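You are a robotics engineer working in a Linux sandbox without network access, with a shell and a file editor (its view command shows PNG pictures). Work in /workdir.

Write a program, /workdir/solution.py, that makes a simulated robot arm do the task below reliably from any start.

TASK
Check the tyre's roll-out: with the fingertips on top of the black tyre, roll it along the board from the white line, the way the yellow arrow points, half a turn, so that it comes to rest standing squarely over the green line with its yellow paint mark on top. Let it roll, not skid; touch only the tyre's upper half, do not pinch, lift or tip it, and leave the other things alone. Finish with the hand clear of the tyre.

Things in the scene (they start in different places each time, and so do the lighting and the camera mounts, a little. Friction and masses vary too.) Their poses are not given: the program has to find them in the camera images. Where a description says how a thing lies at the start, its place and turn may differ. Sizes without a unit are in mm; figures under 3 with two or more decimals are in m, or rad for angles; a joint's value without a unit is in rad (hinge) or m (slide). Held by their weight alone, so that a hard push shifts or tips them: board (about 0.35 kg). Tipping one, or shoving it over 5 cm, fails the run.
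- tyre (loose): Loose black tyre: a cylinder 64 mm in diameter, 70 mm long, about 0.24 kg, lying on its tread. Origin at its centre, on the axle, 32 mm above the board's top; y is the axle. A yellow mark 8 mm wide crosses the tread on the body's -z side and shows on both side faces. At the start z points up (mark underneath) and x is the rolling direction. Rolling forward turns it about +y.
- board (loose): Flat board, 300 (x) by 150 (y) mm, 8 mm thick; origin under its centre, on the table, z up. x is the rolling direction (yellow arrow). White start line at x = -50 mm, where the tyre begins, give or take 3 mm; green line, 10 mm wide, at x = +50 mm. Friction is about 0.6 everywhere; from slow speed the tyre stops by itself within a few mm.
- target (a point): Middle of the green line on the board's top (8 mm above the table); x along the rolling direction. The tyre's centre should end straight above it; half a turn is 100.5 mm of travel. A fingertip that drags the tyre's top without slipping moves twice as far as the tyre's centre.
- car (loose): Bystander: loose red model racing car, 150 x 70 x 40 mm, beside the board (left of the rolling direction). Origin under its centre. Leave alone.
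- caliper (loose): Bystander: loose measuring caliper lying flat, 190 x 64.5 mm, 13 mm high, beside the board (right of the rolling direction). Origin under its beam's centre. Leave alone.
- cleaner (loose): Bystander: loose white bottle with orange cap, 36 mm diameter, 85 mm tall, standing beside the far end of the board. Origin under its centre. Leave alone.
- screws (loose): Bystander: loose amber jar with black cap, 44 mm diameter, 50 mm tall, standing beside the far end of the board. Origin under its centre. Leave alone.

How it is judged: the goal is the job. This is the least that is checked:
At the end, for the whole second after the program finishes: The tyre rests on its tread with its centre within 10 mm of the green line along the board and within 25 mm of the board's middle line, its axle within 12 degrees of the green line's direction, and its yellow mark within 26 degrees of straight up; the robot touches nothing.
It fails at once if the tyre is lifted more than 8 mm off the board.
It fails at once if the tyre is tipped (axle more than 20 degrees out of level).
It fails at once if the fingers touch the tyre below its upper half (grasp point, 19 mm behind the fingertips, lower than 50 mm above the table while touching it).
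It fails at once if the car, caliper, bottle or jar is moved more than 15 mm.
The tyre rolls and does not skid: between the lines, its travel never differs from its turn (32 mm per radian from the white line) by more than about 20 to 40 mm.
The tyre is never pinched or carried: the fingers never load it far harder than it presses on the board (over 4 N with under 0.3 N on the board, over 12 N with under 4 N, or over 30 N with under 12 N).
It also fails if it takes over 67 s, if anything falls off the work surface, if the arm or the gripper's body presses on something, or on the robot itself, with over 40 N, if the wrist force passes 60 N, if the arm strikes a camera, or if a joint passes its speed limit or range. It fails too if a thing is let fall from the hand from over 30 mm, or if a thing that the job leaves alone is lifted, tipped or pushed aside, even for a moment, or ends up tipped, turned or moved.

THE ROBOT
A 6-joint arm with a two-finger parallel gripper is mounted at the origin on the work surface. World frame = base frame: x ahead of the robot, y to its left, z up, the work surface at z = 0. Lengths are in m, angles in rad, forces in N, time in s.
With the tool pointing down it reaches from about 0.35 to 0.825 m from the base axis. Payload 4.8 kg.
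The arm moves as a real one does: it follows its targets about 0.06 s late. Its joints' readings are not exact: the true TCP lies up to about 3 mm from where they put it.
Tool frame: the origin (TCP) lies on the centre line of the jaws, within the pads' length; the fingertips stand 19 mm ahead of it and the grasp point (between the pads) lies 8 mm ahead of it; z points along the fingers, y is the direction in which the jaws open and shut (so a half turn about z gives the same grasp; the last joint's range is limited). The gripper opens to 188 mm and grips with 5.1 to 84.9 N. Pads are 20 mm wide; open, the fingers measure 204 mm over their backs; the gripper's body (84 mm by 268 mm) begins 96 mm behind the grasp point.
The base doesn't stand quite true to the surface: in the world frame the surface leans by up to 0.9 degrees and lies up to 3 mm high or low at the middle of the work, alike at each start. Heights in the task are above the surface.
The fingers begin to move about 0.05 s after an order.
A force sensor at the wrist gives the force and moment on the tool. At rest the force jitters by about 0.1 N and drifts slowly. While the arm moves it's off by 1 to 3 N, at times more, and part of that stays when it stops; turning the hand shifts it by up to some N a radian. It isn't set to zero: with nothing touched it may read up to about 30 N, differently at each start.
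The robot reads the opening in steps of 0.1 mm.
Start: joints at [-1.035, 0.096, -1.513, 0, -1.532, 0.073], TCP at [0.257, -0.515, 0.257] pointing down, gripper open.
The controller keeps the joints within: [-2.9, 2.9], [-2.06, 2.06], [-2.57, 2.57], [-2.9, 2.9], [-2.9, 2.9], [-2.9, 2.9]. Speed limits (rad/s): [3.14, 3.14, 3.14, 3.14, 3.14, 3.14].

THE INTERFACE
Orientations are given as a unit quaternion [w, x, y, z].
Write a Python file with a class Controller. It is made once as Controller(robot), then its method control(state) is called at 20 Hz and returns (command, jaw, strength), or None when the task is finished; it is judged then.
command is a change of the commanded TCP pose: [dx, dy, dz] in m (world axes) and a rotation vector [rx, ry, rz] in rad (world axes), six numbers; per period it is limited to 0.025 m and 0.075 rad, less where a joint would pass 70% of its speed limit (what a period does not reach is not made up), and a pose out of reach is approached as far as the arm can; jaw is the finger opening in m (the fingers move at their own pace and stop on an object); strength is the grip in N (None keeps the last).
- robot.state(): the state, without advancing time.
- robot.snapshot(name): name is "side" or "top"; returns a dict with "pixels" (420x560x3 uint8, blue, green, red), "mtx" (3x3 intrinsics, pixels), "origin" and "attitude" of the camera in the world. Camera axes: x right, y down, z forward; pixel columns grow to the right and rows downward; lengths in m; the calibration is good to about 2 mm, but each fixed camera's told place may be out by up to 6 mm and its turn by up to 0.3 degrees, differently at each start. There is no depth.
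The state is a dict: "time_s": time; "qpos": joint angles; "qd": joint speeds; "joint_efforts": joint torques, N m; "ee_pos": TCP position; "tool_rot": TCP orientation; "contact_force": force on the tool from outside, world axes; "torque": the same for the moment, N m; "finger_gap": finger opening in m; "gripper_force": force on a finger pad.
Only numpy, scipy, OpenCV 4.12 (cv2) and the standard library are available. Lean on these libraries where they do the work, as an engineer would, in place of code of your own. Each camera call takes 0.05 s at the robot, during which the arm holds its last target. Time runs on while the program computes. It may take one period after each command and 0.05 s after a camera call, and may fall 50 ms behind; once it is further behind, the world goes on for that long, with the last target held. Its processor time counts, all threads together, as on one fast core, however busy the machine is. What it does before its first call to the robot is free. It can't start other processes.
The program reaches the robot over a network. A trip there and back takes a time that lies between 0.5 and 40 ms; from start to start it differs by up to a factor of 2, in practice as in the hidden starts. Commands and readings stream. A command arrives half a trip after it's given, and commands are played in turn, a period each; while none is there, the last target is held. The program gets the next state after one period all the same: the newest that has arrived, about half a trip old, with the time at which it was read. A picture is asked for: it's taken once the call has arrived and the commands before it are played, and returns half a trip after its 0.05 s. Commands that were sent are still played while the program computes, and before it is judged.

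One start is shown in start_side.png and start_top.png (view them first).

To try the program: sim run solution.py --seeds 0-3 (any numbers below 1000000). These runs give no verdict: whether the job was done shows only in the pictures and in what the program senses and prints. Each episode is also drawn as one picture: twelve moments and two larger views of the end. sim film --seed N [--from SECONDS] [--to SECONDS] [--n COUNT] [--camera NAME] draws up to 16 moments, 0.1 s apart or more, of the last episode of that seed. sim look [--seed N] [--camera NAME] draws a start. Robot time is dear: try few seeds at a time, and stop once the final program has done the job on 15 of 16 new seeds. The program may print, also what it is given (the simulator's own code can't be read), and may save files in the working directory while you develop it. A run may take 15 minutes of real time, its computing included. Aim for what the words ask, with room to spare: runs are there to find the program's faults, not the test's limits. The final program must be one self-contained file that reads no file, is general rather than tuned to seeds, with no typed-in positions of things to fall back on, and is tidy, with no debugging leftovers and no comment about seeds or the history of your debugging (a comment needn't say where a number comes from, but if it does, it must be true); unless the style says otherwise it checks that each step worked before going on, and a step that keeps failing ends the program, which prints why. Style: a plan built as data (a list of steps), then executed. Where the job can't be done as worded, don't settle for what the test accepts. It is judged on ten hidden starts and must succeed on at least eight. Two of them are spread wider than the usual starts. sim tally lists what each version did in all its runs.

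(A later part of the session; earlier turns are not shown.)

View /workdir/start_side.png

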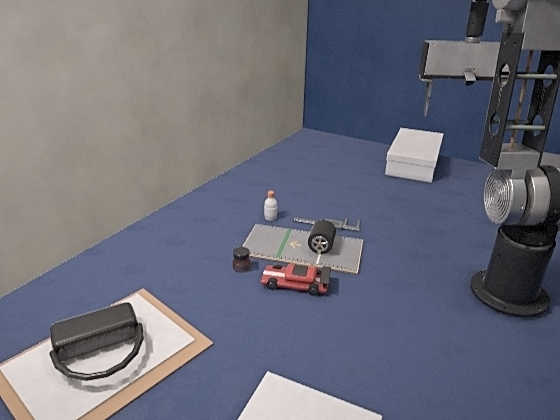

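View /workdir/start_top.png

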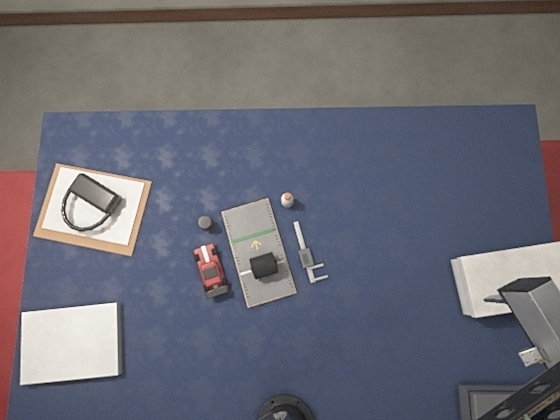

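```bash
cd /workdir; cp vis.py exp.py; cat >> exp.py <<'E'
import pickle
class Controller:
    def __init__(s,robot): s.r=robot; s.g=s.run(); s.log=[]; s.tag=''; s.cum=np.zeros(3)
    def control(s,st):
        s.st=st
        c=next(s.g,None)
        if c is None:
            pickle.dump(s.log,open('data/log.pkl','wb')); return None
        s.cum=s.cum+c[:3]
        s.log.append((s.tag,st,s.cum))
        return c,0.024,20.
    def hold(s,n):
        F=[]
        for _ in range(n):
            yield np.zeros(6); F.append(s.st['contact_force'])
        return np.mean(F[n//2:],0)
    def move(s,p,R,v=.25):
        d=np.r_[p-s.st['ee_pos'],(R*rotation(s.st['tool_rot']).inv()).as_rotvec()]
        n=int(max(np.linalg.norm(d[:3])/v,np.linalg.norm(d[3:])/.7,.3)*20)+1
        for w in np.diff(.5-.5*np.cos(np.linspace(0,np.pi,n+1))): yield d*w
        yield from s.hold(5)
    def see(s,ty):
        v=View(s.r.snapshot('side'))
        t,q=fit_outline(v,v.dark,TYRE_SHAPE,ty,(5,3,2)); print('tyre',s.rel(t),q); 
        cv2.imwrite('data/s_%d.png'%len(s.log),s.r.snapshot('side')['pixels'])
        return t[:3]
    def rel(s,ty):
        b=s.bs; return np.r_[Rotation.from_euler('z',-b[2]).apply(np.r_[ty[:2]-b[:2],0])[:2]*1e3,(ty[2]-b[2])*57.3].round(1)
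    def run(s):
        v=View(s.r.snapshot('top')); b,_=fit_outline(v,v.warm,BOARD_SHAPE,guess_board(v),(6,3,2))
        v=View(s.r.snapshot('side')); s.bs,_=fit_outline(v,v.warm,BOARD_SHAPE,b[:3],(6,3,2))
        ty=s.see(np.r_[place(s.bs,[START_X,0,0])[:2],b[2]])
        R=Rotation.from_euler('xz',[np.pi,b[2]]); u=np.array([np.cos(b[2]),np.sin(b[2]),0]); Z=np.array([0,0,1.])
        rel=s.rel(ty)/1e3
        yield from s.move(place(b,[rel[0],rel[1],.25]),R)
        for half in (.008,.016,.022):
            rel=s.rel(ty)/1e3
            s.tag='move'
            for _ in range(2): yield from s.move(place(b,[rel[0]-half,rel[1],.072+.019+.008]),R,.1)
            s.tag='tare'; f0=yield from s.hold(8)
            s.tag='down'
            while s.st['contact_force'][2]-f0[2]<3 and s.st['ee_pos'][2]>.08: yield np.r_[-Z*.0002,0,0,0]
            s.tag='press'; yield from s.hold(6)
            while s.st['contact_force'][2]-f0[2]<8 and s.st['ee_pos'][2]>.08: yield np.r_[-Z*.00005,0,0,0]
            yield from s.hold(6)
            s.tag='roll'
            for i in range(int(4*half/.0007)):
                e=s.st['contact_force'][2]-f0[2]-8
                if e>25: break
                yield np.r_[u*.0007+Z*np.clip(e*1.5e-5,-.0004,.0004),0,0,0]
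            s.tag='stop'; yield from s.hold(6)
            s.tag='up'
            for i in range(15): yield np.r_[Z*.0002,0,0,0]
            yield from s.move(s.st['ee_pos']+Z*.03,R,.1)
            ty=s.see(ty+np.r_[u[:2]*2*half,0])
E
sim run exp.py --seeds 1
cat > pl.py <<'E'
import pickle,numpy as np,sys
L=pickle.load(open('data/log.pkl','rb'))
np.set_printoptions(precision=2,suppress=True,linewidth=200)
p0=L[0][1]['ee_pos']
for i,(t,s,c) in enumerate(L):
    if t=='tare': f0=s['contact_force'];t0=s['torque']
    if t in('','move'): continue
    if i%2==0: print(t,round(s['time_s'],2),s['ee_pos']*1e3,(c+p0)*1e3,s['contact_force']-f0,(s['torque']-t0)*10)
E
python3 pl.py
```

```text
seed 1: ran (42.47 s)
  peaks (forces smoothed over 0.04 s; joint_speed as a share of its limit): {'wrist_N': 17.34, 'joint_speed': 0.24}
  printed:
    tyre [-49.4  -1.1  -1. ] 0.96
    tyre [-35.   -1.   -0.2] 0.96
    tyre [-6.2 -1.2 -0.2] 0.89
    tyre [29.  -1.9  0.1] 0.83
seed 1 drawn, picture: /workdir/pics/film_9_1.png
1 run
tare 5.64 [458.46  11.36  98.72] [459.16  13.64  95.04] [0. 0. 0.] [0. 0. 0.]
tare 5.74 [458.42  11.55  98.68] [459.16  13.64  95.04] [0. 0. 0.] [0. 0. 0.]
tare 5.84 [458.42  11.55  98.69] [459.16  13.64  95.04] [0. 0. 0.] [0. 0. 0.]
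tare 5.94 [458.42  11.56  98.69] [459.16  13.64  95.04] [0. 0. 0.] [0. 0. 0.]
down 6.04 [458.42  11.57  98.69] [459.16  13.64  94.84] [0.3  0.03 0.06] [ 0.22  0.04 -0.01]
down 6.14 [458.42  11.57  98.69] [459.16  13.64  94.44] [0.21 0.16 0.03] [ 0.06  0.01 -0.12]
down 6.24 [458.2   11.54  98.42] [459.16  13.64  94.04] [0.15 0.5  0.17] [ 0.29 -0.09 -0.17]
down 6.34 [457.91  11.49  98.14] [459.16  13.64  93.64] [-0.26  0.32 -0.32] [-0.01  0.05  0.09]
down 6.44 [457.76  11.48  97.93] [459.16  13.64  93.24] [-0.02  0.38 -0.19] [-0.01  0.2   0.02]
down 6.54 [458.13  11.68  97.6 ] [459.16  13.64  92.84] [ 0.47  0.66 -0.19] [ 0.12 -0.06 -0.09]
down 6.64 [458.16  11.88  96.92] [459.16  13.64  92.44] [ 0.55  0.3  -0.25] [0.15 0.05 0.04]
down 6.74 [458.2   11.99  96.42] [459.16  13.64  92.04] [ 0.53  0.09 -0.02] [ 0.07  0.01 -0.03]
down 6.84 [458.22  12.03  95.97] [459.16  13.64  91.64] [ 0.49  0.63 -0.63] [0.04 0.   0.13]
down 6.94 [458.24  12.04  95.55] [459.16  13.64  91.24] [ 0.69  0.65 -0.24] [ 0.17 -0.05 -0.09]
down 7.04 [458.26  12.04  95.15] [459.16  13.64  90.84] [ 0.99  0.47 -0.32] [ 0.04 -0.06 -0.12]
down 7.14 [458.27  12.04  94.74] [459.16  13.64  90.44] [ 0.65  0.38 -0.15] [ 0.09 -0.11 -0.11]
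down 7.24 [458.27  12.04  94.34] [459.16  13.64  90.04] [ 0.55  0.01 -0.5 ] [ 0.09  0.18 -0.08]
down 7.34 [458.28  12.04  93.94] [459.16  13.64  89.64] [ 0.24  0.17 -0.15] [ 0.04  0.02 -0.16]
down 7.44 [458.28  12.04  93.55] [459.16  13.64  89.24] [ 0.2   0.15 -0.01] [ 0.13  0.08 -0.01]
down 7.54 [458.29  12.04  93.14] [459.16  13.64  88.84] [-0.01  0.13 -0.11] [0.05 0.02 0.01]
down 7.64 [458.28  12.04  92.74] [459.16  13.64  88.44] [ 0.23  0.05 -0.15] [ 0.04  0.1  -0.06]
down 7.74 [458.28  12.04  92.34] [459.16  13.64  88.04] [ 0.5  -0.04  0.31] [ 0.08  0.07 -0.09]
down 7.84 [458.28  12.04  91.94] [459.16  13.64  87.64] [0.35 0.46 0.09] [ 0.01 -0.04 -0.22]
down 7.94 [458.28  12.04  91.55] [459.16  13.64  87.24] [ 0.75 -0.08  0.18] [ 0.01 -0.12 -0.12]
down 8.04 [458.29  12.04  91.15] [459.16  13.64  86.84] [ 0.52 -0.05 -0.09] [ 0.05 -0.03 -0.1 ]
down 8.14 [458.29  12.04  90.74] [459.16  13.64  86.44] [0.76 0.16 0.22] [ 0.17  0.02 -0.03]
down 8.24 [458.29  12.05  90.35] [459.16  13.64  86.04] [ 0.51  0.36 -0.12] [ 0.19 -0.07  0.05]
down 8.34 [458.28  12.04  89.94] [459.16  13.64  85.64] [ 0.7  -0.14 -0.07] [ 0.07 -0.02 -0.11]
down 8.44 [458.29  12.04  89.55] [459.16  13.64  85.24] [ 0.34  0.21 -0.24] [ 0.06 -0.02 -0.05]
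down 8.54 [458.28  12.04  89.15] [459.16  13.64  84.84] [ 0.3   0.35 -0.26] [ 0.14 -0.09  0.  ]
down 8.64 [458.28  12.04  88.75] [459.16  13.64  84.44] [ 0.17  0.24 -0.03] [ 0.12 -0.09  0.11]
down 8.74 [458.28  12.04  88.34] [459.16  13.64  84.04] [ 0.39  0.05 -0.26] [ 0.02  0.1  -0.19]
down 8.84 [458.29  12.04  87.95] [459.16  13.64  83.64] [0.38 0.03 0.06] [ 0.1   0.09 -0.11]
down 8.94 [458.29  12.04  87.54] [459.16  13.64  83.24] [-0.02  0.24 -0.04] [ 0.1   0.   -0.01]
down 9.04 [458.34  12.05  87.46] [459.16  13.64  82.84] [0.06 0.48 1.75] [0.71 0.36 0.01]
press 9.14 [458.31  12.02  87.4 ] [459.16  13.64  82.64] [0.08 0.92 3.83] [ 1.36  0.43 -0.17]
press 9.24 [457.97  11.71  87.36] [459.16  13.64  82.64] [0.12 0.6  4.96] [0.58 0.39 0.03]
press 9.34 [457.97  11.71  87.34] [459.16  13.64  82.64] [0.06 0.59 5.4 ] [ 0.7   0.33 -0.09]
press 9.44 [457.97  11.71  87.35] [459.16  13.64  82.59] [0.04 0.64 5.41] [ 0.68  0.29 -0.05]
press 9.54 [457.97  11.71  87.34] [459.16  13.64  82.49] [0.21 0.67 5.35] [ 0.74  0.37 -0.02]
press 9.64 [457.97  11.71  87.34] [459.16  13.64  82.39] [0.21 0.59 5.41] [ 0.63  0.26 -0.16]
press 9.74 [457.97  11.71  87.34] [459.16  13.64  82.29] [0.18 0.61 5.66] [ 0.66  0.36 -0.08]
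press 9.84 [457.97  11.71  87.34] [459.16  13.64  82.19] [0.12 0.66 5.51] [ 0.6   0.49 -0.04]
press 9.94 [457.97  11.71  87.34] [459.16  13.64  82.09] [0.08 0.69 5.43] [ 0.6   0.31 -0.07]
press 10.04 [457.97  11.7   87.33] [459.16  13.64  81.99] [0.36 0.56 5.99] [ 0.85  0.38 -0.02]
press 10.14 [457.95  11.7   87.29] [459.16  13.64  81.89] [0.17 0.63 6.97] [0.96 0.46 0.09]
press 10.24 [457.95  11.7   87.29] [459.16  13.64  81.79] [0.2  0.74 7.24] [ 1.03  0.25 -0.07]
press 10.34 [457.95  11.7   87.28] [459.16  13.64  81.69] [0.26 0.77 7.37] [ 1.06  0.38 -0.05]
press 10.44 [457.95  11.7   87.28] [459.16  13.64  81.64] [0.2  0.7  8.15] [ 1.03  0.33 -0.21]
press 10.54 [457.92  11.68  87.22] [459.16  13.64  81.64] [0.17 0.87 9.72] [ 1.21  0.37 -0.12]
press 10.64 [457.92  11.68  87.22] [459.16  13.64  81.64] [0.25 0.85 9.82] [ 1.19  0.43 -0.09]
roll 10.74 [457.92  11.68  87.22] [459.65  14.15  81.67] [0.35 0.93 9.88] [1.37 0.36 0.04]
roll 10.84 [457.84  11.62  87.12] [460.62  15.16  81.8 ] [ 0.03  1.13 14.29] [ 1.17  0.24 -0.06]
roll 10.94 [458.03  11.86  87.03] [461.59  16.17  82.1 ] [-0.04  0.83 18.03] [ 0.05  1.45 -0.15]
roll 11.04 [458.89  12.76  87.06] [462.56  17.18  82.35] [-0.03  0.09 16.38] [-0.55  0.4  -0.07]
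roll 11.14 [459.77  13.67  87.09] [463.53  18.19  82.57] [ 0.52  0.12 14.57] [-1.04  0.15 -0.14]
roll 11.24 [460.66  14.6   87.11] [464.5   19.2   82.77] [ 0.39 -0.05 14.32] [-1.52 -0.2  -0.19]
roll 11.34 [461.58  15.53  87.12] [465.47  20.21  82.94] [ 0.52  0.15 13.68] [-1.59 -0.38 -0.12]
roll 11.44 [462.49  16.45  87.13] [466.43  21.22  83.09] [ 0.57 -0.94 12.86] [-1.72 -0.48 -0.12]
roll 11.54 [463.39  17.35  87.14] [467.4   22.23  83.23] [ 0.35 -0.69 12.87] [-1.74 -0.33 -0.07]
roll 11.64 [464.28  18.25  87.15] [468.37  23.24  83.36] [ 0.58 -0.75 12.18] [-1.88 -0.32 -0.05]
roll 11.74 [465.17  19.16  87.17] [469.34  24.25  83.47] [ 0.89 -0.69 11.77] [-1.84 -0.34  0.04]
roll 11.84 [466.07  20.07  87.17] [470.31  25.26  83.58] [ 0.35 -0.88 11.96] [-1.88 -0.37  0.03]
roll 11.94 [466.98  20.98  87.18] [471.28  26.27  83.69] [ 0.87 -0.85 11.28] [-2.02 -0.27  0.04]
roll 12.04 [467.88  21.9   87.18] [472.25  27.28  83.77] [ 1.12 -0.61 10.83] [-1.98 -0.26 -0.09]
roll 12.14 [468.79  22.82  87.19] [473.22  28.29  83.85] [ 0.81 -0.17 10.44] [-1.99 -0.38  0.11]
roll 12.24 [469.73  23.78  87.18] [474.19  29.3   83.93] [ 0.54 -0.06 10.75] [-1.89 -0.31  0.05]
roll 12.34 [470.75  24.82  87.17] [475.16  30.31  84.  ] [ 1.05 -0.63 10.04] [-1.53 -0.22 -0.04]
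roll 12.44 [471.77  25.85  87.15] [476.13  31.32  84.06] [ 0.62 -0.5  10.24] [-1.43 -0.28  0.16]
roll 12.54 [472.8   26.9   87.11] [477.1   32.33  84.13] [ 0.3   0.11 10.09] [-1.08 -0.19  0.1 ]
roll 12.64 [473.84  27.95  87.07] [478.07  33.34  84.18] [0.54 0.43 9.66] [-0.67 -0.25 -0.03]
roll 12.74 [474.88  29.01  87.02] [479.04  34.35  84.23] [ 0.06 -0.04  9.55] [-0.43 -0.03  0.07]
roll 12.84 [475.94  30.06  86.95] [480.01  35.36  84.25] [0.81 0.57 8.58] [-0.25  0.06 -0.03]
roll 12.94 [476.98  31.11  86.87] [480.98  36.37  84.25] [1.08 0.85 8.28] [ 0.21  0.02 -0.01]
stop 13.04 [478.04  32.16  86.78] [480.98  36.37  84.25] [0.46 0.77 8.54] [ 1.23  0.27 -0.13]
stop 13.14 [478.65  32.83  86.71] [480.98  36.37  84.25] [0.62 1.07 8.  ] [ 0.87  0.26 -0.17]
stop 13.24 [478.92  33.12  86.69] [480.98  36.37  84.25] [0.6  0.65 7.54] [ 0.89  0.17 -0.09]
up 13.34 [478.94  33.14  86.68] [480.98  36.37  84.65] [0.52 0.84 7.56] [ 1.04  0.15 -0.06]
up 13.44 [478.94  33.14  86.68] [480.98  36.37  85.05] [0.44 0.63 7.48] [ 1.08  0.21 -0.27]
up 13.54 [479.01  33.18  86.74] [480.98  36.37  85.45] [0.39 0.7  6.28] [ 1.04  0.35 -0.13]
up 13.64 [479.05  33.21  86.77] [480.98  36.37  85.85] [0.34 0.68 5.51] [ 1.16  0.69 -0.22]
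up 13.74 [479.06  33.22  86.82] [480.98  36.37  86.25] [0.62 0.66 4.82] [ 1.23  0.19 -0.1 ]
up 13.84 [479.06  33.22  86.91] [480.98  36.37  86.65] [0.58 0.6  2.73] [ 0.89 -0.   -0.14]
up 13.94 [478.71  33.11  87.28] [480.98  36.37  87.05] [ 0.58  0.17 -0.6 ] [-0.27 -0.44 -0.09]
up 14.04 [478.69  33.13  88.07] [480.98  36.37  88.74] [ 0.5  -0.1  -0.13] [-0.02  0.04 -0.06]
up 14.14 [478.62  33.76  89.59] [480.98  36.37  98.92] [ 1.1   0.61 -1.84] [ 0.29 -0.51 -0.02]
up 14.24 [478.48  34.12  99.16] [480.98  36.37 111.61] [ 0.11 -0.3   0.51] [-0.    0.13 -0.04]
up 14.34 [480.12  34.65 113.68] [480.98  36.37 117.25] [-0.18 -0.04  1.69] [-0.04  0.02 -0.01]
up 14.44 [480.9   34.97 121.3 ] [480.98  36.37 117.25] [0.4  0.67 0.16] [-0.05  0.03 -0.17]
up 14.54 [480.11  35.06 121.33] [480.98  36.37 117.25] [ 0.3   0.62 -1.04] [0.04 0.28 0.08]
tare 15.97 [463.11  17.36  99.13] [463.58  19.11  94.87] [0. 0. 0.] [0. 0. 0.]
tare 16.07 [463.12  17.4   99.13] [463.58  19.11  94.87] [0. 0. 0.] [0. 0. 0.]
tare 16.17 [463.12  17.42  99.13] [463.58  19.11  94.87] [0. 0. 0.] [0. 0. 0.]
tare 16.27 [463.12  17.42  99.13] [463.58  19.11  94.87] [0. 0. 0.] [0. 0. 0.]
down 16.37 [463.12  17.42  99.13] [463.58  19.11  94.67] [-0.09 -0.2  -0.02] [ 0.11 -0.04 -0.02]
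down 16.47 [463.    17.39  98.97] [463.58  19.11  94.27] [ 0.   -0.08 -0.31] [-0.05 -0.21 -0.09]
down 16.57 [462.62  17.34  98.6 ] [463.58  19.11  93.87] [-0.1  -0.03 -0.07] [ 0.06 -0.22 -0.08]
down 16.67 [462.41  17.31  98.4 ] [463.58  19.11  93.47] [-0.02 -0.1   0.19] [-0.02 -0.09 -0.07]
down 16.77 [462.46  17.33  98.19] [463.58  19.11  93.07] [ 0.11 -0.09  0.2 ] [ 0.02 -0.12  0.08]
down 16.87 [462.75  17.36  98.01] [463.58  19.11  92.67] [0.25 0.02 0.  ] [-0.03 -0.03  0.03]
down 16.97 [462.85  17.37  97.4 ] [463.58  19.11  92.27] [-0.02 -0.46  0.71] [-0.04 -0.14 -0.04]
down 17.07 [462.76  17.37  96.64] [463.58  19.11  91.87] [-0.05 -0.09  0.09] [ 0.07 -0.22 -0.14]
down 17.17 [462.72  17.36  96.03] [463.58  19.11  91.47] [0.34 0.26 0.34] [ 0.13 -0.19  0.02]
down 17.27 [462.71  17.36  95.51] [463.58  19.11  91.07] [ 0.24 -0.09  0.09] [ 0.05 -0.21 -0.16]
down 17.37 [462.71  17.36  95.05] [463.58  19.11  90.67] [ 0.53 -0.2  -0.22] [ 0.   -0.23 -0.19]
down 17.47 [462.71  17.35  94.62] [463.58  19.11  90.27] [0.64 0.05 0.2 ] [ 0.05 -0.25 -0.07]
down 17.57 [462.71  17.36  94.2 ] [463.58  19.11  89.87] [0.34 0.1  0.18] [ 0.05 -0.15  0.08]
down 17.67 [462.71  17.36  93.8 ] [463.58  19.11  89.47] [0.32 0.04 0.15] [ 0.   -0.15 -0.1 ]
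down 17.77 [462.71  17.36  93.4 ] [463.58  19.11  89.07] [0.19 0.25 0.15] [ 0.02 -0.12  0.07]
down 17.87 [462.72  17.36  93.  ] [463.58  19.11  88.67] [0.82 0.4  0.45] [ 0.13 -0.12 -0.08]
down 17.97 [462.72  17.36  92.6 ] [463.58  19.11  88.27] [0.58 0.4  0.23] [ 0.05 -0.22  0.  ]
down 18.07 [462.72  17.36  92.2 ] [463.58  19.11  87.87] [0.49 0.44 0.4 ] [ 0.15 -0.16 -0.05]
down 18.17 [462.72  17.36  91.8 ] [463.58  19.11  87.47] [0.31 0.   0.43] [ 0.14 -0.22 -0.17]
down 18.27 [462.71  17.36  91.4 ] [463.58  19.11  87.07] [ 0.63 -0.14  0.41] [-0.05 -0.33 -0.04]
down 18.37 [462.72  17.36  91.  ] [463.58  19.11  86.67] [ 0.6  -0.29  0.45] [ 0.11 -0.19 -0.14]
down 18.47 [462.72  17.36  90.6 ] [463.58  19.11  86.27] [ 0.26 -0.27  0.63] [ 0.12 -0.22 -0.12]
down 18.57 [462.72  17.36  90.2 ] [463.58  19.11  85.87] [ 0.03 -0.31  0.51] [ 0.06 -0.24 -0.1 ]
down 18.67 [462.72  17.36  89.8 ] [463.58  19.11  85.47] [ 0.58 -0.35  0.26] [ 0.03 -0.15 -0.2 ]
down 18.77 [462.72  17.36  89.4 ] [463.58  19.11  85.07] [ 0.54 -0.04  0.3 ] [ 0.03 -0.27 -0.08]
down 18.87 [462.72  17.36  89.  ] [463.58  19.11  84.67] [ 0.61 -0.38  0.52] [ 0.15 -0.23 -0.08]
down 18.97 [462.72  17.36  88.6 ] [463.58  19.11  84.27] [ 0.58 -0.46  0.21] [-0.04 -0.11 -0.18]
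down 19.07 [462.72  17.36  88.2 ] [463.58  19.11  83.87] [ 0.46 -0.71  0.09] [-0.04 -0.08 -0.17]
down 19.17 [462.71  17.36  87.8 ] [463.58  19.11  83.47] [ 0.31 -0.85  0.32] [ 0.04 -0.18 -0.11]
down 19.27 [462.75  17.37  87.52] [463.58  19.11  83.07] [ 0.46 -0.57  1.28] [ 0.43  0.16 -0.11]
down 19.37 [462.77  17.38  87.44] [463.58  19.11  82.67] [ 0.47 -0.3   2.92] [ 0.93  0.19 -0.25]
press 19.47 [462.74  17.36  87.37] [463.58  19.11  82.67] [ 0.33 -0.27  4.74] [ 1.12  0.08 -0.24]
press 19.57 [462.72  17.35  87.34] [463.58  19.11  82.67] [ 0.38 -0.2   5.5 ] [ 1.27  0.23 -0.14]
press 19.67 [462.71  17.34  87.33] [463.58  19.11  82.67] [ 0.31 -0.16  5.75] [ 1.25  0.36 -0.12]
press 19.77 [462.71  17.34  87.33] [463.58  19.11  82.57] [ 0.3  -0.22  5.68] [ 1.16  0.18 -0.12]
press 19.87 [462.72  17.34  87.32] [463.58  19.11  82.47] [ 0.28 -0.16  6.21] [ 1.27  0.5  -0.13]
press 19.97 [462.72  17.34  87.3 ] [463.58  19.11  82.37] [ 0.15 -0.04  6.71] [ 1.38  0.61 -0.07]
press 20.07 [462.72  17.34  87.28] [463.58  19.11  82.27] [-0.24 -0.21  7.22] [ 1.39  1.17 -0.12]
press 20.17 [462.74  17.35  87.27] [463.58  19.11  82.17] [-0.25 -0.03  7.47] [ 1.47  1.41 -0.24]
press 20.27 [462.77  17.36  87.26] [463.58  19.11  82.07] [-0.28  0.12  7.86] [ 1.77  1.73 -0.14]
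press 20.37 [462.81  17.41  87.24] [463.58  19.11  82.07] [-0.35 -0.08  8.21] [ 1.88  1.69 -0.03]
press 20.47 [462.86  17.46  87.25] [463.58  19.11  82.07] [-0.27 -0.01  8.07] [ 1.6   1.65 -0.12]
press 20.57 [462.85  17.46  87.24] [463.58  19.11  82.07] [-0.26 -0.04  8.06] [ 1.7   1.48 -0.25]
roll 20.67 [462.85  17.46  87.24] [464.54  20.12  82.08] [-0.39  0.03  8.24] [ 1.7   1.47 -0.05]
roll 20.77 [463.08  17.75  87.02] [465.51  21.13  82.29] [-1.09 -0.02 16.97] [ 2.    2.21 -0.15]
roll 20.87 [463.79  18.49  87.03] [466.48  22.14  82.56] [-1.1  -0.42 16.41] [ 1.73  2.02 -0.04]
roll 20.97 [464.69  19.44  87.08] [467.45  23.15  82.79] [-0.56  0.05 15.62] [ 1.37  1.37 -0.13]
roll 21.07 [465.61  20.39  87.12] [468.42  24.16  83.  ] [-0.37 -0.29 15.07] [ 1.08  0.86 -0.2 ]
roll 21.17 [466.52  21.34  87.15] [469.39  25.17  83.18] [ 0.08 -0.25 13.56] [ 0.6   0.49 -0.2 ]
roll 21.27 [467.43  22.29  87.17] [470.36  26.18  83.34] [ 0.33  0.19 13.  ] [ 0.35  0.15 -0.22]
roll 21.37 [468.35  23.23  87.19] [471.33  27.19  83.49] [ 0.24 -0.48 12.95] [ 0.06 -0.05 -0.13]
roll 21.47 [469.27  24.17  87.21] [472.3   28.2   83.64] [ 0.23 -0.47 12.54] [-0.28 -0.33 -0.05]
roll 21.57 [470.19  25.12  87.22] [473.27  29.21  83.76] [ 0.42 -0.76 12.09] [-0.7  -0.74 -0.14]
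roll 21.67 [471.16  26.11  87.23] [474.24  30.22  83.87] [ 0.46 -0.5  11.88] [-0.77 -0.55 -0.22]
roll 21.77 [472.14  27.11  87.24] [475.21  31.23  83.98] [ 0.67 -0.6  11.34] [-0.88 -0.53 -0.14]
roll 21.87 [473.13  28.12  87.25] [476.18  32.24  84.08] [ 0.36 -0.74 11.34] [-0.82 -0.61 -0.19]
roll 21.97 [474.11  29.12  87.26] [477.15  33.25  84.16] [ 0.02 -0.72 10.17] [-1.05 -0.54 -0.12]
roll 22.07 [475.1   30.13  87.26] [478.12  34.26  84.23] [ 1.32 -0.64 10.21] [-1.2  -0.59 -0.18]
roll 22.17 [476.09  31.13  87.27] [479.09  35.27  84.29] [ 0.83 -0.2  10.06] [-1.36 -0.47 -0.19]
roll 22.27 [477.05  32.11  87.28] [480.06  36.28  84.35] [ 1.33 -0.59  9.99] [-1.33 -0.52 -0.19]
roll 22.37 [477.97  33.05  87.28] [481.02  37.29  84.41] [ 0.28 -0.48  9.95] [-1.29 -0.58 -0.15]
< truncated lines 165-179 >
...6  47.94  86.95] [495.57  52.44  84.76] [0.68 0.11 7.2 ] [ 0.24 -0.07 -0.12]
roll 23.97 [493.71  48.99  86.86] [496.53  53.45  84.74] [1.15 0.91 7.25] [ 0.55 -0.09 -0.14]
roll 24.07 [494.76  50.05  86.74] [497.5   54.46  84.69] [0.33 0.44 6.35] [ 0.71  0.16 -0.2 ]
roll 24.17 [495.8   51.09  86.61] [498.47  55.47  84.66] [0.21 0.64 6.99] [ 1.02 -0.01 -0.04]
roll 24.27 [496.85  52.14  86.48] [499.44  56.48  84.62] [0.77 0.39 6.76] [ 1.28  0.08 -0.02]
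roll 24.37 [497.89  53.19  86.33] [500.41  57.49  84.56] [0.5  0.53 5.61] [ 1.49  0.05 -0.01]
roll 24.47 [498.97  54.29  86.16] [501.38  58.5   84.48] [0.63 0.43 5.47] [ 1.49  0.04 -0.16]
roll 24.57 [500.14  55.51  85.97] [502.35  59.51  84.38] [0.69 0.4  4.73] [ 1.22 -0.57 -0.13]
roll 24.67 [501.17  56.58  85.89] [503.32  60.52  84.24] [0.84 0.61 2.72] [ 0.53 -0.55 -0.11]
roll 24.77 [502.37  57.76  85.94] [504.29  61.53  84.04] [ 1.36 -0.03  0.43] [ 0.2  -0.25 -0.09]
roll 24.87 [503.09  58.85  86.17] [505.26  62.54  83.8 ] [ 0.26 -0.22  0.19] [ 0.17 -0.15  0.03]
roll 24.97 [504.21  60.    86.59] [506.23  63.55  83.55] [ 0.84 -0.3  -0.64] [ 0.06 -0.15 -0.08]
roll 25.07 [505.35  61.12  86.85] [507.2   64.56  83.31] [ 0.76 -0.29  0.21] [-0.01 -0.24 -0.11]
stop 25.17 [506.31  62.48  86.86] [507.68  65.07  83.2 ] [ 0.81 -0.02  0.57] [ 0.11 -0.23 -0.07]
stop 25.27 [506.89  63.2   86.87] [507.68  65.07  83.2 ] [0.6  0.14 0.49] [ 0.16 -0.14 -0.15]
stop 25.37 [506.99  63.23  86.96] [507.68  65.07  83.2 ] [0.52 0.16 0.31] [ 0.18 -0.22 -0.04]
up 25.47 [506.79  63.18  86.97] [507.68  65.07  83.4 ] [0.46 0.04 0.38] [ 0.07 -0.26 -0.06]
up 25.57 [506.66  63.15  86.97] [507.68  65.07  83.8 ] [0.56 0.16 0.31] [ 0.05 -0.23  0.  ]
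up 25.67 [506.64  63.31  87.26] [507.68  65.07  84.2 ] [0.83 0.1  0.25] [ 0.04 -0.03 -0.11]
up 25.77 [506.68  63.36  87.54] [507.68  65.07  84.6 ] [0.73 0.46 0.14] [ 0.1  -0.11 -0.18]
up 25.87 [506.62  63.33  87.74] [507.68  65.07  85.  ] [0.74 0.56 0.12] [ 0.04 -0.2  -0.04]
up 25.97 [506.54  63.32  87.92] [507.68  65.07  85.4 ] [0.83 0.4  0.24] [ 0.17 -0.15 -0.13]
up 26.07 [506.47  63.29  88.11] [507.68  65.07  85.8 ] [ 1.1  -0.02  0.19] [ 0.02 -0.17 -0.15]
up 26.17 [506.4   63.28  88.31] [507.68  65.07  86.2 ] [ 0.61  0.08 -0.05] [-0.05 -0.14 -0.07]
up 26.27 [506.26  63.25  88.76] [507.68  65.07  91.85] [ 1.05 -0.35 -0.76] [ 0.08 -0.19 -0.1 ]
up 26.37 [505.77  63.17  93.79] [507.68  65.07 104.54] [-0.29  0.04 -2.23] [ 0.06 -0.   -0.01]
up 26.47 [506.68  63.34 107.02] [507.68  65.07 114.72] [ 0.31  1.15 -1.37] [-0.1  -0.08 -0.17]
up 26.57 [507.69  63.76 118.75] [507.68  65.07 116.2 ] [0.31 0.53 0.77] [ 0.26 -0.01 -0.09]
up 26.67 [507.38  63.81 120.96] [507.68  65.07 116.2 ] [0.37 0.03 0.17] [-0.03 -0.16 -0.04]
up 26.77 [507.02  63.79 121.04] [507.68  65.07 116.2 ] [ 0.71 -0.36  1.02] [ 0.08 -0.36  0.  ]
tare 28.29 [478.92  32.2   98.55] [479.88  34.33  94.86] [0. 0. 0.] [0. 0. 0.]
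tare 28.39 [478.93  32.15  98.61] [479.88  34.33  94.86] [0. 0. 0.] [0. 0. 0.]
tare 28.49 [479.04  32.12  98.9 ] [479.88  34.33  94.86] [0. 0. 0.] [0. 0. 0.]
tare 28.59 [479.06  32.4   98.96] [479.88  34.33  94.86] [0. 0. 0.] [0. 0. 0.]
down 28.69 [479.05  32.56  98.97] [479.88  34.33  94.66] [-0.1   0.25 -0.02] [-0.05  0.01 -0.04]
down 28.79 [479.13  32.65  98.95] [479.88  34.33  94.26] [0.07 0.41 0.16] [ 0.    0.02 -0.04]
down 28.89 [479.49  32.71  98.93] [479.88  34.33  93.86] [0.13 0.45 0.34] [ 0.   -0.03  0.01]
down 28.99 [479.24  32.69  98.45] [479.88  34.33  93.46] [-0.01  0.55 -0.1 ] [0.06 0.15 0.04]
down 29.09 [479.28  32.69  98.21] [479.88  34.33  93.06] [ 0.19  0.59 -0.21] [ 0.13 -0.01 -0.02]
down 29.19 [479.32  32.7   97.99] [479.88  34.33  92.66] [ 0.05  0.84 -0.17] [-0.05  0.05  0.04]
down 29.29 [479.38  32.7   97.78] [479.88  34.33  92.26] [-0.11  0.56 -0.07] [ 0.03 -0.01  0.06]
down 29.39 [479.43  32.71  97.57] [479.88  34.33  91.86] [-0.02  0.78  0.1 ] [-0.1  -0.02 -0.09]
down 29.49 [479.42  32.51  96.91] [479.88  34.33  91.46] [-0.15  0.45  0.17] [-0.01  0.04  0.05]
down 29.59 [479.24  32.5   96.05] [479.88  34.33  91.06] [0.59 0.48 0.19] [-0.02 -0.08 -0.18]
down 29.69 [479.15  32.5   95.34] [479.88  34.33  90.66] [0.14 0.67 0.04] [ 0.19 -0.02  0.01]
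down 29.79 [479.09  32.5   94.77] [479.88  34.33  90.26] [-0.37  0.51  0.06] [ 0.04  0.09 -0.04]
down 29.89 [479.07  32.49  94.28] [479.88  34.33  89.86] [0.13 0.35 0.18] [-0.01  0.11 -0.01]
down 29.99 [479.06  32.48  93.84] [479.88  34.33  89.46] [0.02 0.5  0.09] [ 0.03 -0.02 -0.06]
down 30.09 [479.05  32.47  93.42] [479.88  34.33  89.06] [-0.34  0.37  0.24] [ 0.01 -0.11 -0.14]
down 30.19 [479.05  32.48  93.01] [479.88  34.33  88.66] [-0.56  0.45  0.15] [-0.09  0.01 -0.05]
down 30.29 [479.05  32.48  92.61] [479.88  34.33  88.26] [-0.2  0.5  0.4] [-0.02 -0.15  0.  ]
down 30.39 [479.05  32.48  92.21] [479.88  34.33  87.86] [-0.22  0.98  0.16] [ 0.01 -0.01 -0.03]
down 30.49 [479.04  32.48  91.8 ] [479.88  34.33  87.46] [ 0.25  0.96 -0.13] [ 0.09 -0.02 -0.01]
down 30.59 [479.04  32.48  91.4 ] [479.88  34.33  87.06] [0.17 0.74 0.18] [ 0.19  0.02 -0.02]
down 30.69 [479.04  32.48  91.  ] [479.88  34.33  86.66] [-0.21  0.88  0.24] [ 0.08 -0.03  0.11]
down 30.79 [479.05  32.48  90.61] [479.88  34.33  86.26] [-0.24  0.59  0.5 ] [ 0.05 -0.03 -0.02]
down 30.89 [479.04  32.47  90.21] [479.88  34.33  85.86] [-0.03  0.72  0.54] [-0.03 -0.03 -0.02]
down 30.99 [479.04  32.48  89.81] [479.88  34.33  85.46] [0.28 0.26 0.17] [ 0.04  0.01 -0.04]
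down 31.09 [479.04  32.48  89.4 ] [479.88  34.33  85.06] [0.18 0.65 0.07] [ 0.03 -0.01 -0.01]
down 31.19 [479.05  32.48  89.01] [479.88  34.33  84.66] [-0.03  0.68  0.15] [-0.04  0.05 -0.05]
down 31.29 [479.04  32.48  88.6 ] [479.88  34.33  84.26] [-0.12  0.47  0.37] [ 0.12  0.01 -0.02]
down 31.39 [479.04  32.48  88.2 ] [479.88  34.33  83.86] [-0.28  0.41  0.42] [-0.08  0.05  0.  ]
down 31.49 [479.04  32.48  87.8 ] [479.88  34.33  83.46] [-0.32  0.23  0.23] [0.   0.   0.01]
down 31.59 [479.04  32.48  87.4 ] [479.88  34.33  83.06] [-0.3   0.33  0.17] [ 0.09 -0.13 -0.02]
down 31.69 [479.06  32.48  87.04] [479.88  34.33  82.66] [-0.71  0.28  0.52] [ 0.04  0.23 -0.02]
down 31.79 [479.08  32.47  86.89] [479.88  34.33  82.26] [-0.72  0.38  2.12] [ 0.18  0.39 -0.  ]
press 31.89 [479.01  32.42  86.75] [479.88  34.33  82.06] [-1.    0.41  3.63] [-0.03  0.99  0.08]
press 31.99 [479.11  32.46  86.65] [479.88  34.33  82.06] [-1.53  0.65  4.99] [0.53 1.82 0.06]
press 32.09 [479.15  32.47  86.61] [479.88  34.33  82.06] [-1.62  0.84  5.72] [0.79 2.33 0.08]
press 32.19 [479.16  32.48  86.61] [479.88  34.33  82.01] [-1.58  0.69  5.78] [0.74 2.31 0.  ]
press 32.29 [479.15  32.47  86.59] [479.88  34.33  81.91] [-1.59  0.72  6.04] [0.71 2.28 0.12]
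press 32.39 [479.15  32.47  86.58] [479.88  34.33  81.81] [-1.54  0.8   6.26] [0.94 2.27 0.06]
press 32.49 [479.17  32.47  86.55] [479.88  34.33  81.71] [-2.07  1.01  6.77] [1.12 2.79 0.13]
press 32.59 [479.21  32.49  86.53] [479.88  34.33  81.61] [-2.26  0.87  7.04] [1.14 3.34 0.19]
press 32.69 [479.23  32.5   86.51] [479.88  34.33  81.51] [-2.38  0.82  7.59] [1.42 3.53 0.1 ]
press 32.79 [479.25  32.51  86.49] [479.88  34.33  81.41] [-2.56  1.03  8.05] [1.37 3.68 0.24]
press 32.89 [479.27  32.52  86.48] [479.88  34.33  81.41] [-2.48  1.08  8.49] [1.52 3.89 0.07]
press 32.99 [479.28  32.53  86.47] [479.88  34.33  81.41] [-2.59  1.11  8.44] [1.52 3.87 0.09]
press 33.09 [479.28  32.53  86.47] [479.88  34.33  81.41] [-2.54  0.89  8.35] [1.61 3.91 0.19]
roll 33.19 [479.28  32.54  86.47] [480.85  35.34  81.42] [-2.59  0.95  8.55] [1.62 3.85 0.1 ]
roll 33.29 [479.43  32.75  86.18] [481.82  36.35  81.63] [-3.    0.24 17.16] [0.37 5.25 0.1 ]
roll 33.39 [480.15  33.53  86.21] [482.79  37.36  81.91] [-3.09 -0.09 16.79] [0.15 5.09 0.07]
roll 33.49 [481.16  34.55  86.38] [483.76  38.37  82.18] [-3.42  0.66 16.86] [0.83 5.05 0.12]
roll 33.59 [482.19  35.61  86.53] [484.73  39.38  82.43] [-3.37  0.86 16.29] [1.18 4.73 0.07]
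roll 33.69 [483.22  36.66  86.67] [485.7   40.39  82.68] [-2.34  1.23 16.18] [1.54 4.38 0.03]
roll 33.79 [484.25  37.72  86.8 ] [486.67  41.4   82.89] [-2.05  0.75 15.15] [1.79 3.88 0.11]
roll 33.89 [485.29  38.79  86.92] [487.64  42.41  83.09] [-2.16  0.59 14.58] [1.76 3.46 0.08]
roll 33.99 [486.3   39.84  87.01] [488.6   43.42  83.28] [-1.4   0.07 14.4 ] [ 1.7   2.9  -0.18]
roll 34.09 [487.3   40.88  87.09] [489.57  44.43  83.44] [-1.73  0.66 13.56] [ 1.78  2.55 -0.02]
roll 34.19 [488.3   41.9   87.16] [490.54  45.44  83.59] [-1.84  0.57 12.96] [ 1.78  2.31 -0.05]
roll 34.29 [489.28  42.92  87.21] [491.51  46.45  83.74] [-1.57  0.43 12.9 ] [1.8  1.86 0.  ]
roll 34.39 [490.26  43.92  87.25] [492.48  47.46  83.86] [-1.68  0.57 12.26] [1.58 1.61 0.09]
roll 34.49 [491.22  44.92  87.28] [493.45  48.47  83.99] [-1.22  0.75 12.09] [ 1.55  1.45 -0.15]
roll 34.59 [492.19  45.92  87.3 ] [494.42  49.48  84.1 ] [-1.17  0.46 11.82] [ 1.3   1.17 -0.01]
roll 34.69 [493.15  46.91  87.31] [495.39  50.49  84.21] [-1.08  0.37 11.37] [1.04 1.12 0.05]
roll 34.79 [494.11  47.89  87.32] [496.36  51.5   84.28] [-0.94  0.21 10.74] [0.73 0.97 0.09]
roll 34.89 [495.08  48.88  87.34] [497.33  52.51  84.35] [-0.33 -0.09 10.05] [ 0.62  0.79 -0.17]
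roll 34.99 [496.04  49.87  87.35] [498.3   53.52  84.43] [-0.62 -0.22 10.81] [ 0.36  0.81 -0.11]
roll 35.09 [497.02  50.87  87.36] [499.27  54.53  84.49] [-0.3   0.24 10.46] [ 0.22  0.44 -0.07]
roll 35.19 [497.98  51.86  87.36] [500.24  55.54  84.55] [-0.61  0.21  9.92] [-0.02  0.47  0.03]
roll 35.29 [498.95  52.85  87.37] [501.21  56.55  84.59] [-0.45  0.26  9.45] [-0.14  0.49 -0.08]
roll 35.39 [499.93  53.85  87.39] [502.18  57.56  84.63] [-0.33  0.58  9.27] [-0.39  0.53 -0.01]
roll 35.49 [500.9   54.84  87.39] [503.15  58.57  84.69] [-0.47 -0.12  9.98] [-0.39  0.37 -0.08]
roll 35.59 [501.88  55.85  87.4 ] [504.11  59.58  84.72] [-0.68  0.09  9.26] [-0.59  0.32 -0.2 ]
roll 35.69 [502.86  56.84  87.4 ] [505.08  60.59  84.77] [-0.07  0.08  9.77] [-0.58  0.2  -0.04]
roll 35.79 [503.84  57.85  87.41] [506.05  61.6   84.8 ] [-0.41  0.04  9.56] [-0.74  0.17  0.  ]
roll 35.89 [504.83  58.85  87.42] [507.02  62.61  84.84] [-0.7   0.15  9.34] [-0.86  0.28 -0.04]
roll 35.99 [505.81  59.85  87.43] [507.99  63.62  84.89] [-0.69 -0.11  9.69] [-0.8   0.17  0.09]
roll 36.09 [506.79  60.86  87.44] [508.96  64.63  84.9 ] [-0.29  0.21  8.31] [-1.02 -0.11  0.09]
roll 36.19 [507.61  61.68  87.44] [509.93  65.64  84.92] [-0.86  0.02  8.9 ] [-0.95  0.35  0.  ]
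roll 36.29 [508.57  62.66  87.44] [510.9   66.65  84.94] [-0.14  0.54  8.81] [-1.15  0.08  0.13]
roll 36.39 [509.54  63.65  87.45] [511.87  67.66  84.96] [ 0.28 -0.81  8.92] [-1.36  0.02 -0.07]
roll 36.49 [510.51  64.64  87.45] [512.84  68.67  84.98] [ 0.11 -0.4   8.6 ] [-1.28 -0.   -0.04]
roll 36.59 [511.47  65.62  87.44] [513.81  69.68  84.98] [-0.51 -0.34  8.09] [-1.32 -0.06 -0.07]
roll 36.69 [512.45  66.63  87.42] [514.78  70.69  84.99] [ 0.1  -0.75  8.82] [-1.27 -0.24  0.  ]
roll 36.79 [513.44  67.64  87.39] [515.75  71.7   84.98] [-0.04 -0.19  7.46] [-1.29 -0.23  0.09]
roll 36.89 [514.48  68.69  87.35] [516.72  72.71  84.97] [-0.61 -0.29  8.09] [-0.91 -0.22  0.09]
roll 36.99 [515.53  69.75  87.3 ] [517.69  73.72  84.98] [-0.17  0.    8.3 ] [-0.69 -0.19 -0.03]
roll 37.09 [516.59  70.82  87.24] [518.66  74.73  84.97] [-0.11  0.09  7.98] [-0.32 -0.15 -0.07]
roll 37.19 [517.66  71.9   87.17] [519.63  75.74  84.95] [0.03 0.6  7.25] [-0.13  0.08 -0.1 ]
roll 37.29 [518.73  72.97  87.08] [520.59  76.75  84.92] [0.3  0.68 7.21] [ 0.24 -0.04 -0.15]
roll 37.39 [519.79  74.04  86.97] [521.56  77.76  84.88] [0.21 1.9  6.94] [0.41 0.15 0.06]
roll 37.49 [520.85  75.1   86.86] [522.53  78.77  84.85] [0.34 1.03 6.67] [ 0.89  0.18 -0.11]
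roll 37.59 [521.9   76.16  86.73] [523.5   79.78  84.8 ] [0.13 1.63 6.84] [1.1  0.24 0.01]
roll 37.69 [522.96  77.22  86.59] [524.47  80.79  84.74] [-0.09  1.14  6.1 ] [ 1.2   0.23 -0.14]
roll 37.79 [524.01  78.29  86.44] [525.44  81.8   84.67] [-0.02  1.12  5.65] [ 1.3   0.27 -0.16]
roll 37.89 [525.17  79.47  86.26] [526.41  82.81  84.61] [-0.05  1.29  5.99] [1.55 0.16 0.02]
roll 37.99 [526.54  80.87  86.04] [527.38  83.82  84.52] [-0.35  1.31  4.45] [ 1.58  0.31 -0.13]
roll 38.09 [527.29  81.9   86.03] [528.35  84.83  84.36] [ 0.41 -0.02  2.49] [-1.06 -1.77 -0.01]
roll 38.19 [527.55  82.02  86.19] [529.32  85.84  84.16] [0.53 0.26 0.74] [-0.62 -0.89 -0.09]
roll 38.29 [528.11  82.27  86.32] [530.29  86.85  83.92] [ 0.62 -0.22  0.11] [-0.09  0.   -0.14]
roll 38.39 [529.15  83.48  86.59] [531.26  87.86  83.68] [ 0.16 -0.27  0.3 ] [-0.09 -0.04 -0.28]
roll 38.49 [530.28  85.08  86.88] [532.23  88.87  83.45] [0.21 0.4  0.21] [-0.05  0.07 -0.15]
roll 38.59 [531.31  86.51  86.96] [533.2   89.88  83.21] [ 0.25  0.59 -0.05] [ 0.04  0.07 -0.03]
roll 38.69 [532.3   87.78  86.9 ] [534.17  90.89  82.97] [0.07 0.67 0.34] [ 0.01 -0.05 -0.01]
roll 38.79 [533.19  89.12  86.73] [535.14  91.9   82.75] [-0.12  0.3   0.83] [ 0.09 -0.1  -0.07]
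roll 38.89 [534.13  90.17  86.57] [536.11  92.91  82.5 ] [-0.49  0.27 -0.35] [-0.01 -0.02 -0.08]
roll 38.99 [535.05  91.17  86.37] [537.07  93.92  82.26] [-0.36  0.27  0.29] [-0.09  0.01 -0.11]
roll 39.09 [535.95  92.16  86.14] [538.04  94.93  82.03] [-0.4   0.94  0.54] [ 0.1  -0.04  0.06]
roll 39.19 [536.86  93.14  85.91] [539.01  95.94  81.8 ] [0.08 0.84 0.47] [-0.07 -0.1   0.01]
roll 39.29 [537.76  94.12  85.68] [539.98  96.95  81.56] [-0.65  0.61  0.2 ] [ 0.05  0.06 -0.01]
stop 39.39 [538.68  95.12  85.46] [540.47  97.46  81.44] [-0.86  0.68  0.31] [-0.07  0.02 -0.09]
stop 39.49 [539.17  95.68  85.29] [540.47  97.46  81.44] [-0.64  0.43  0.17] [0.02 0.08 0.  ]
stop 39.59 [539.19  95.69  85.3 ] [540.47  97.46  81.44] [-0.37  0.52  0.29] [ 0.11 -0.09 -0.04]
up 39.69 [539.19  95.68  85.3 ] [540.47  97.46  81.64] [-0.37  0.25  0.27] [-0.09  0.02  0.01]
up 39.79 [539.19  95.68  85.3 ] [540.47  97.46  82.04] [-0.31  0.53  0.25] [-0.13  0.   -0.01]
up 39.89 [539.25  95.7   85.37] [540.47  97.46  82.44] [-0.87  0.3  -0.07] [-0.02  0.16 -0.1 ]
up 39.99 [539.68  95.81  85.79] [540.47  97.46  82.84] [-0.43  0.19  0.29] [ 0.09 -0.01  0.01]
up 40.09 [539.88  95.86  85.98] [540.47  97.46  83.24] [-0.51  0.2  -0.04] [-0.06  0.05  0.13]
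up 40.19 [540.06  95.91  86.16] [540.47  97.46  83.64] [-0.3   0.44  0.22] [-0.03  0.1  -0.07]
up 40.29 [539.78  95.84  86.34] [540.47  97.46  84.04] [-0.39  0.47  0.24] [ 0.19  0.03 -0.  ]
up 40.39 [539.52  95.77  86.53] [540.47  97.46  84.44] [-0.47  0.57  0.41] [ 0.01 -0.08  0.02]
up 40.49 [539.27  95.71  86.78] [540.47  97.46  90.09] [-0.07  0.67 -0.76] [ 0.19 -0.35 -0.05]
up 40.59 [538.56  95.54  91.64] [540.47  97.46 102.78] [ 0.01 -0.34 -3.01] [0.   0.18 0.03]
up 40.69 [539.48  95.75 105.03] [540.47  97.46 112.96] [-1.05 -0.18 -0.98] [-0.12  0.01  0.  ]
up 40.79 [540.54  96.01 116.96] [540.47  97.46 114.44] [0.57 1.52 1.95] [-0.07 -0.02  0.06]
up 40.89 [540.25  95.96 119.23] [540.47  97.46 114.44] [-0.27  1.15  0.17] [-0.18  0.12 -0.07]
up 40.99 [539.96  95.88 119.35] [540.47  97.46 114.44] [0.48 0.38 1.09] [ 0.02 -0.22 -0.1 ]
```

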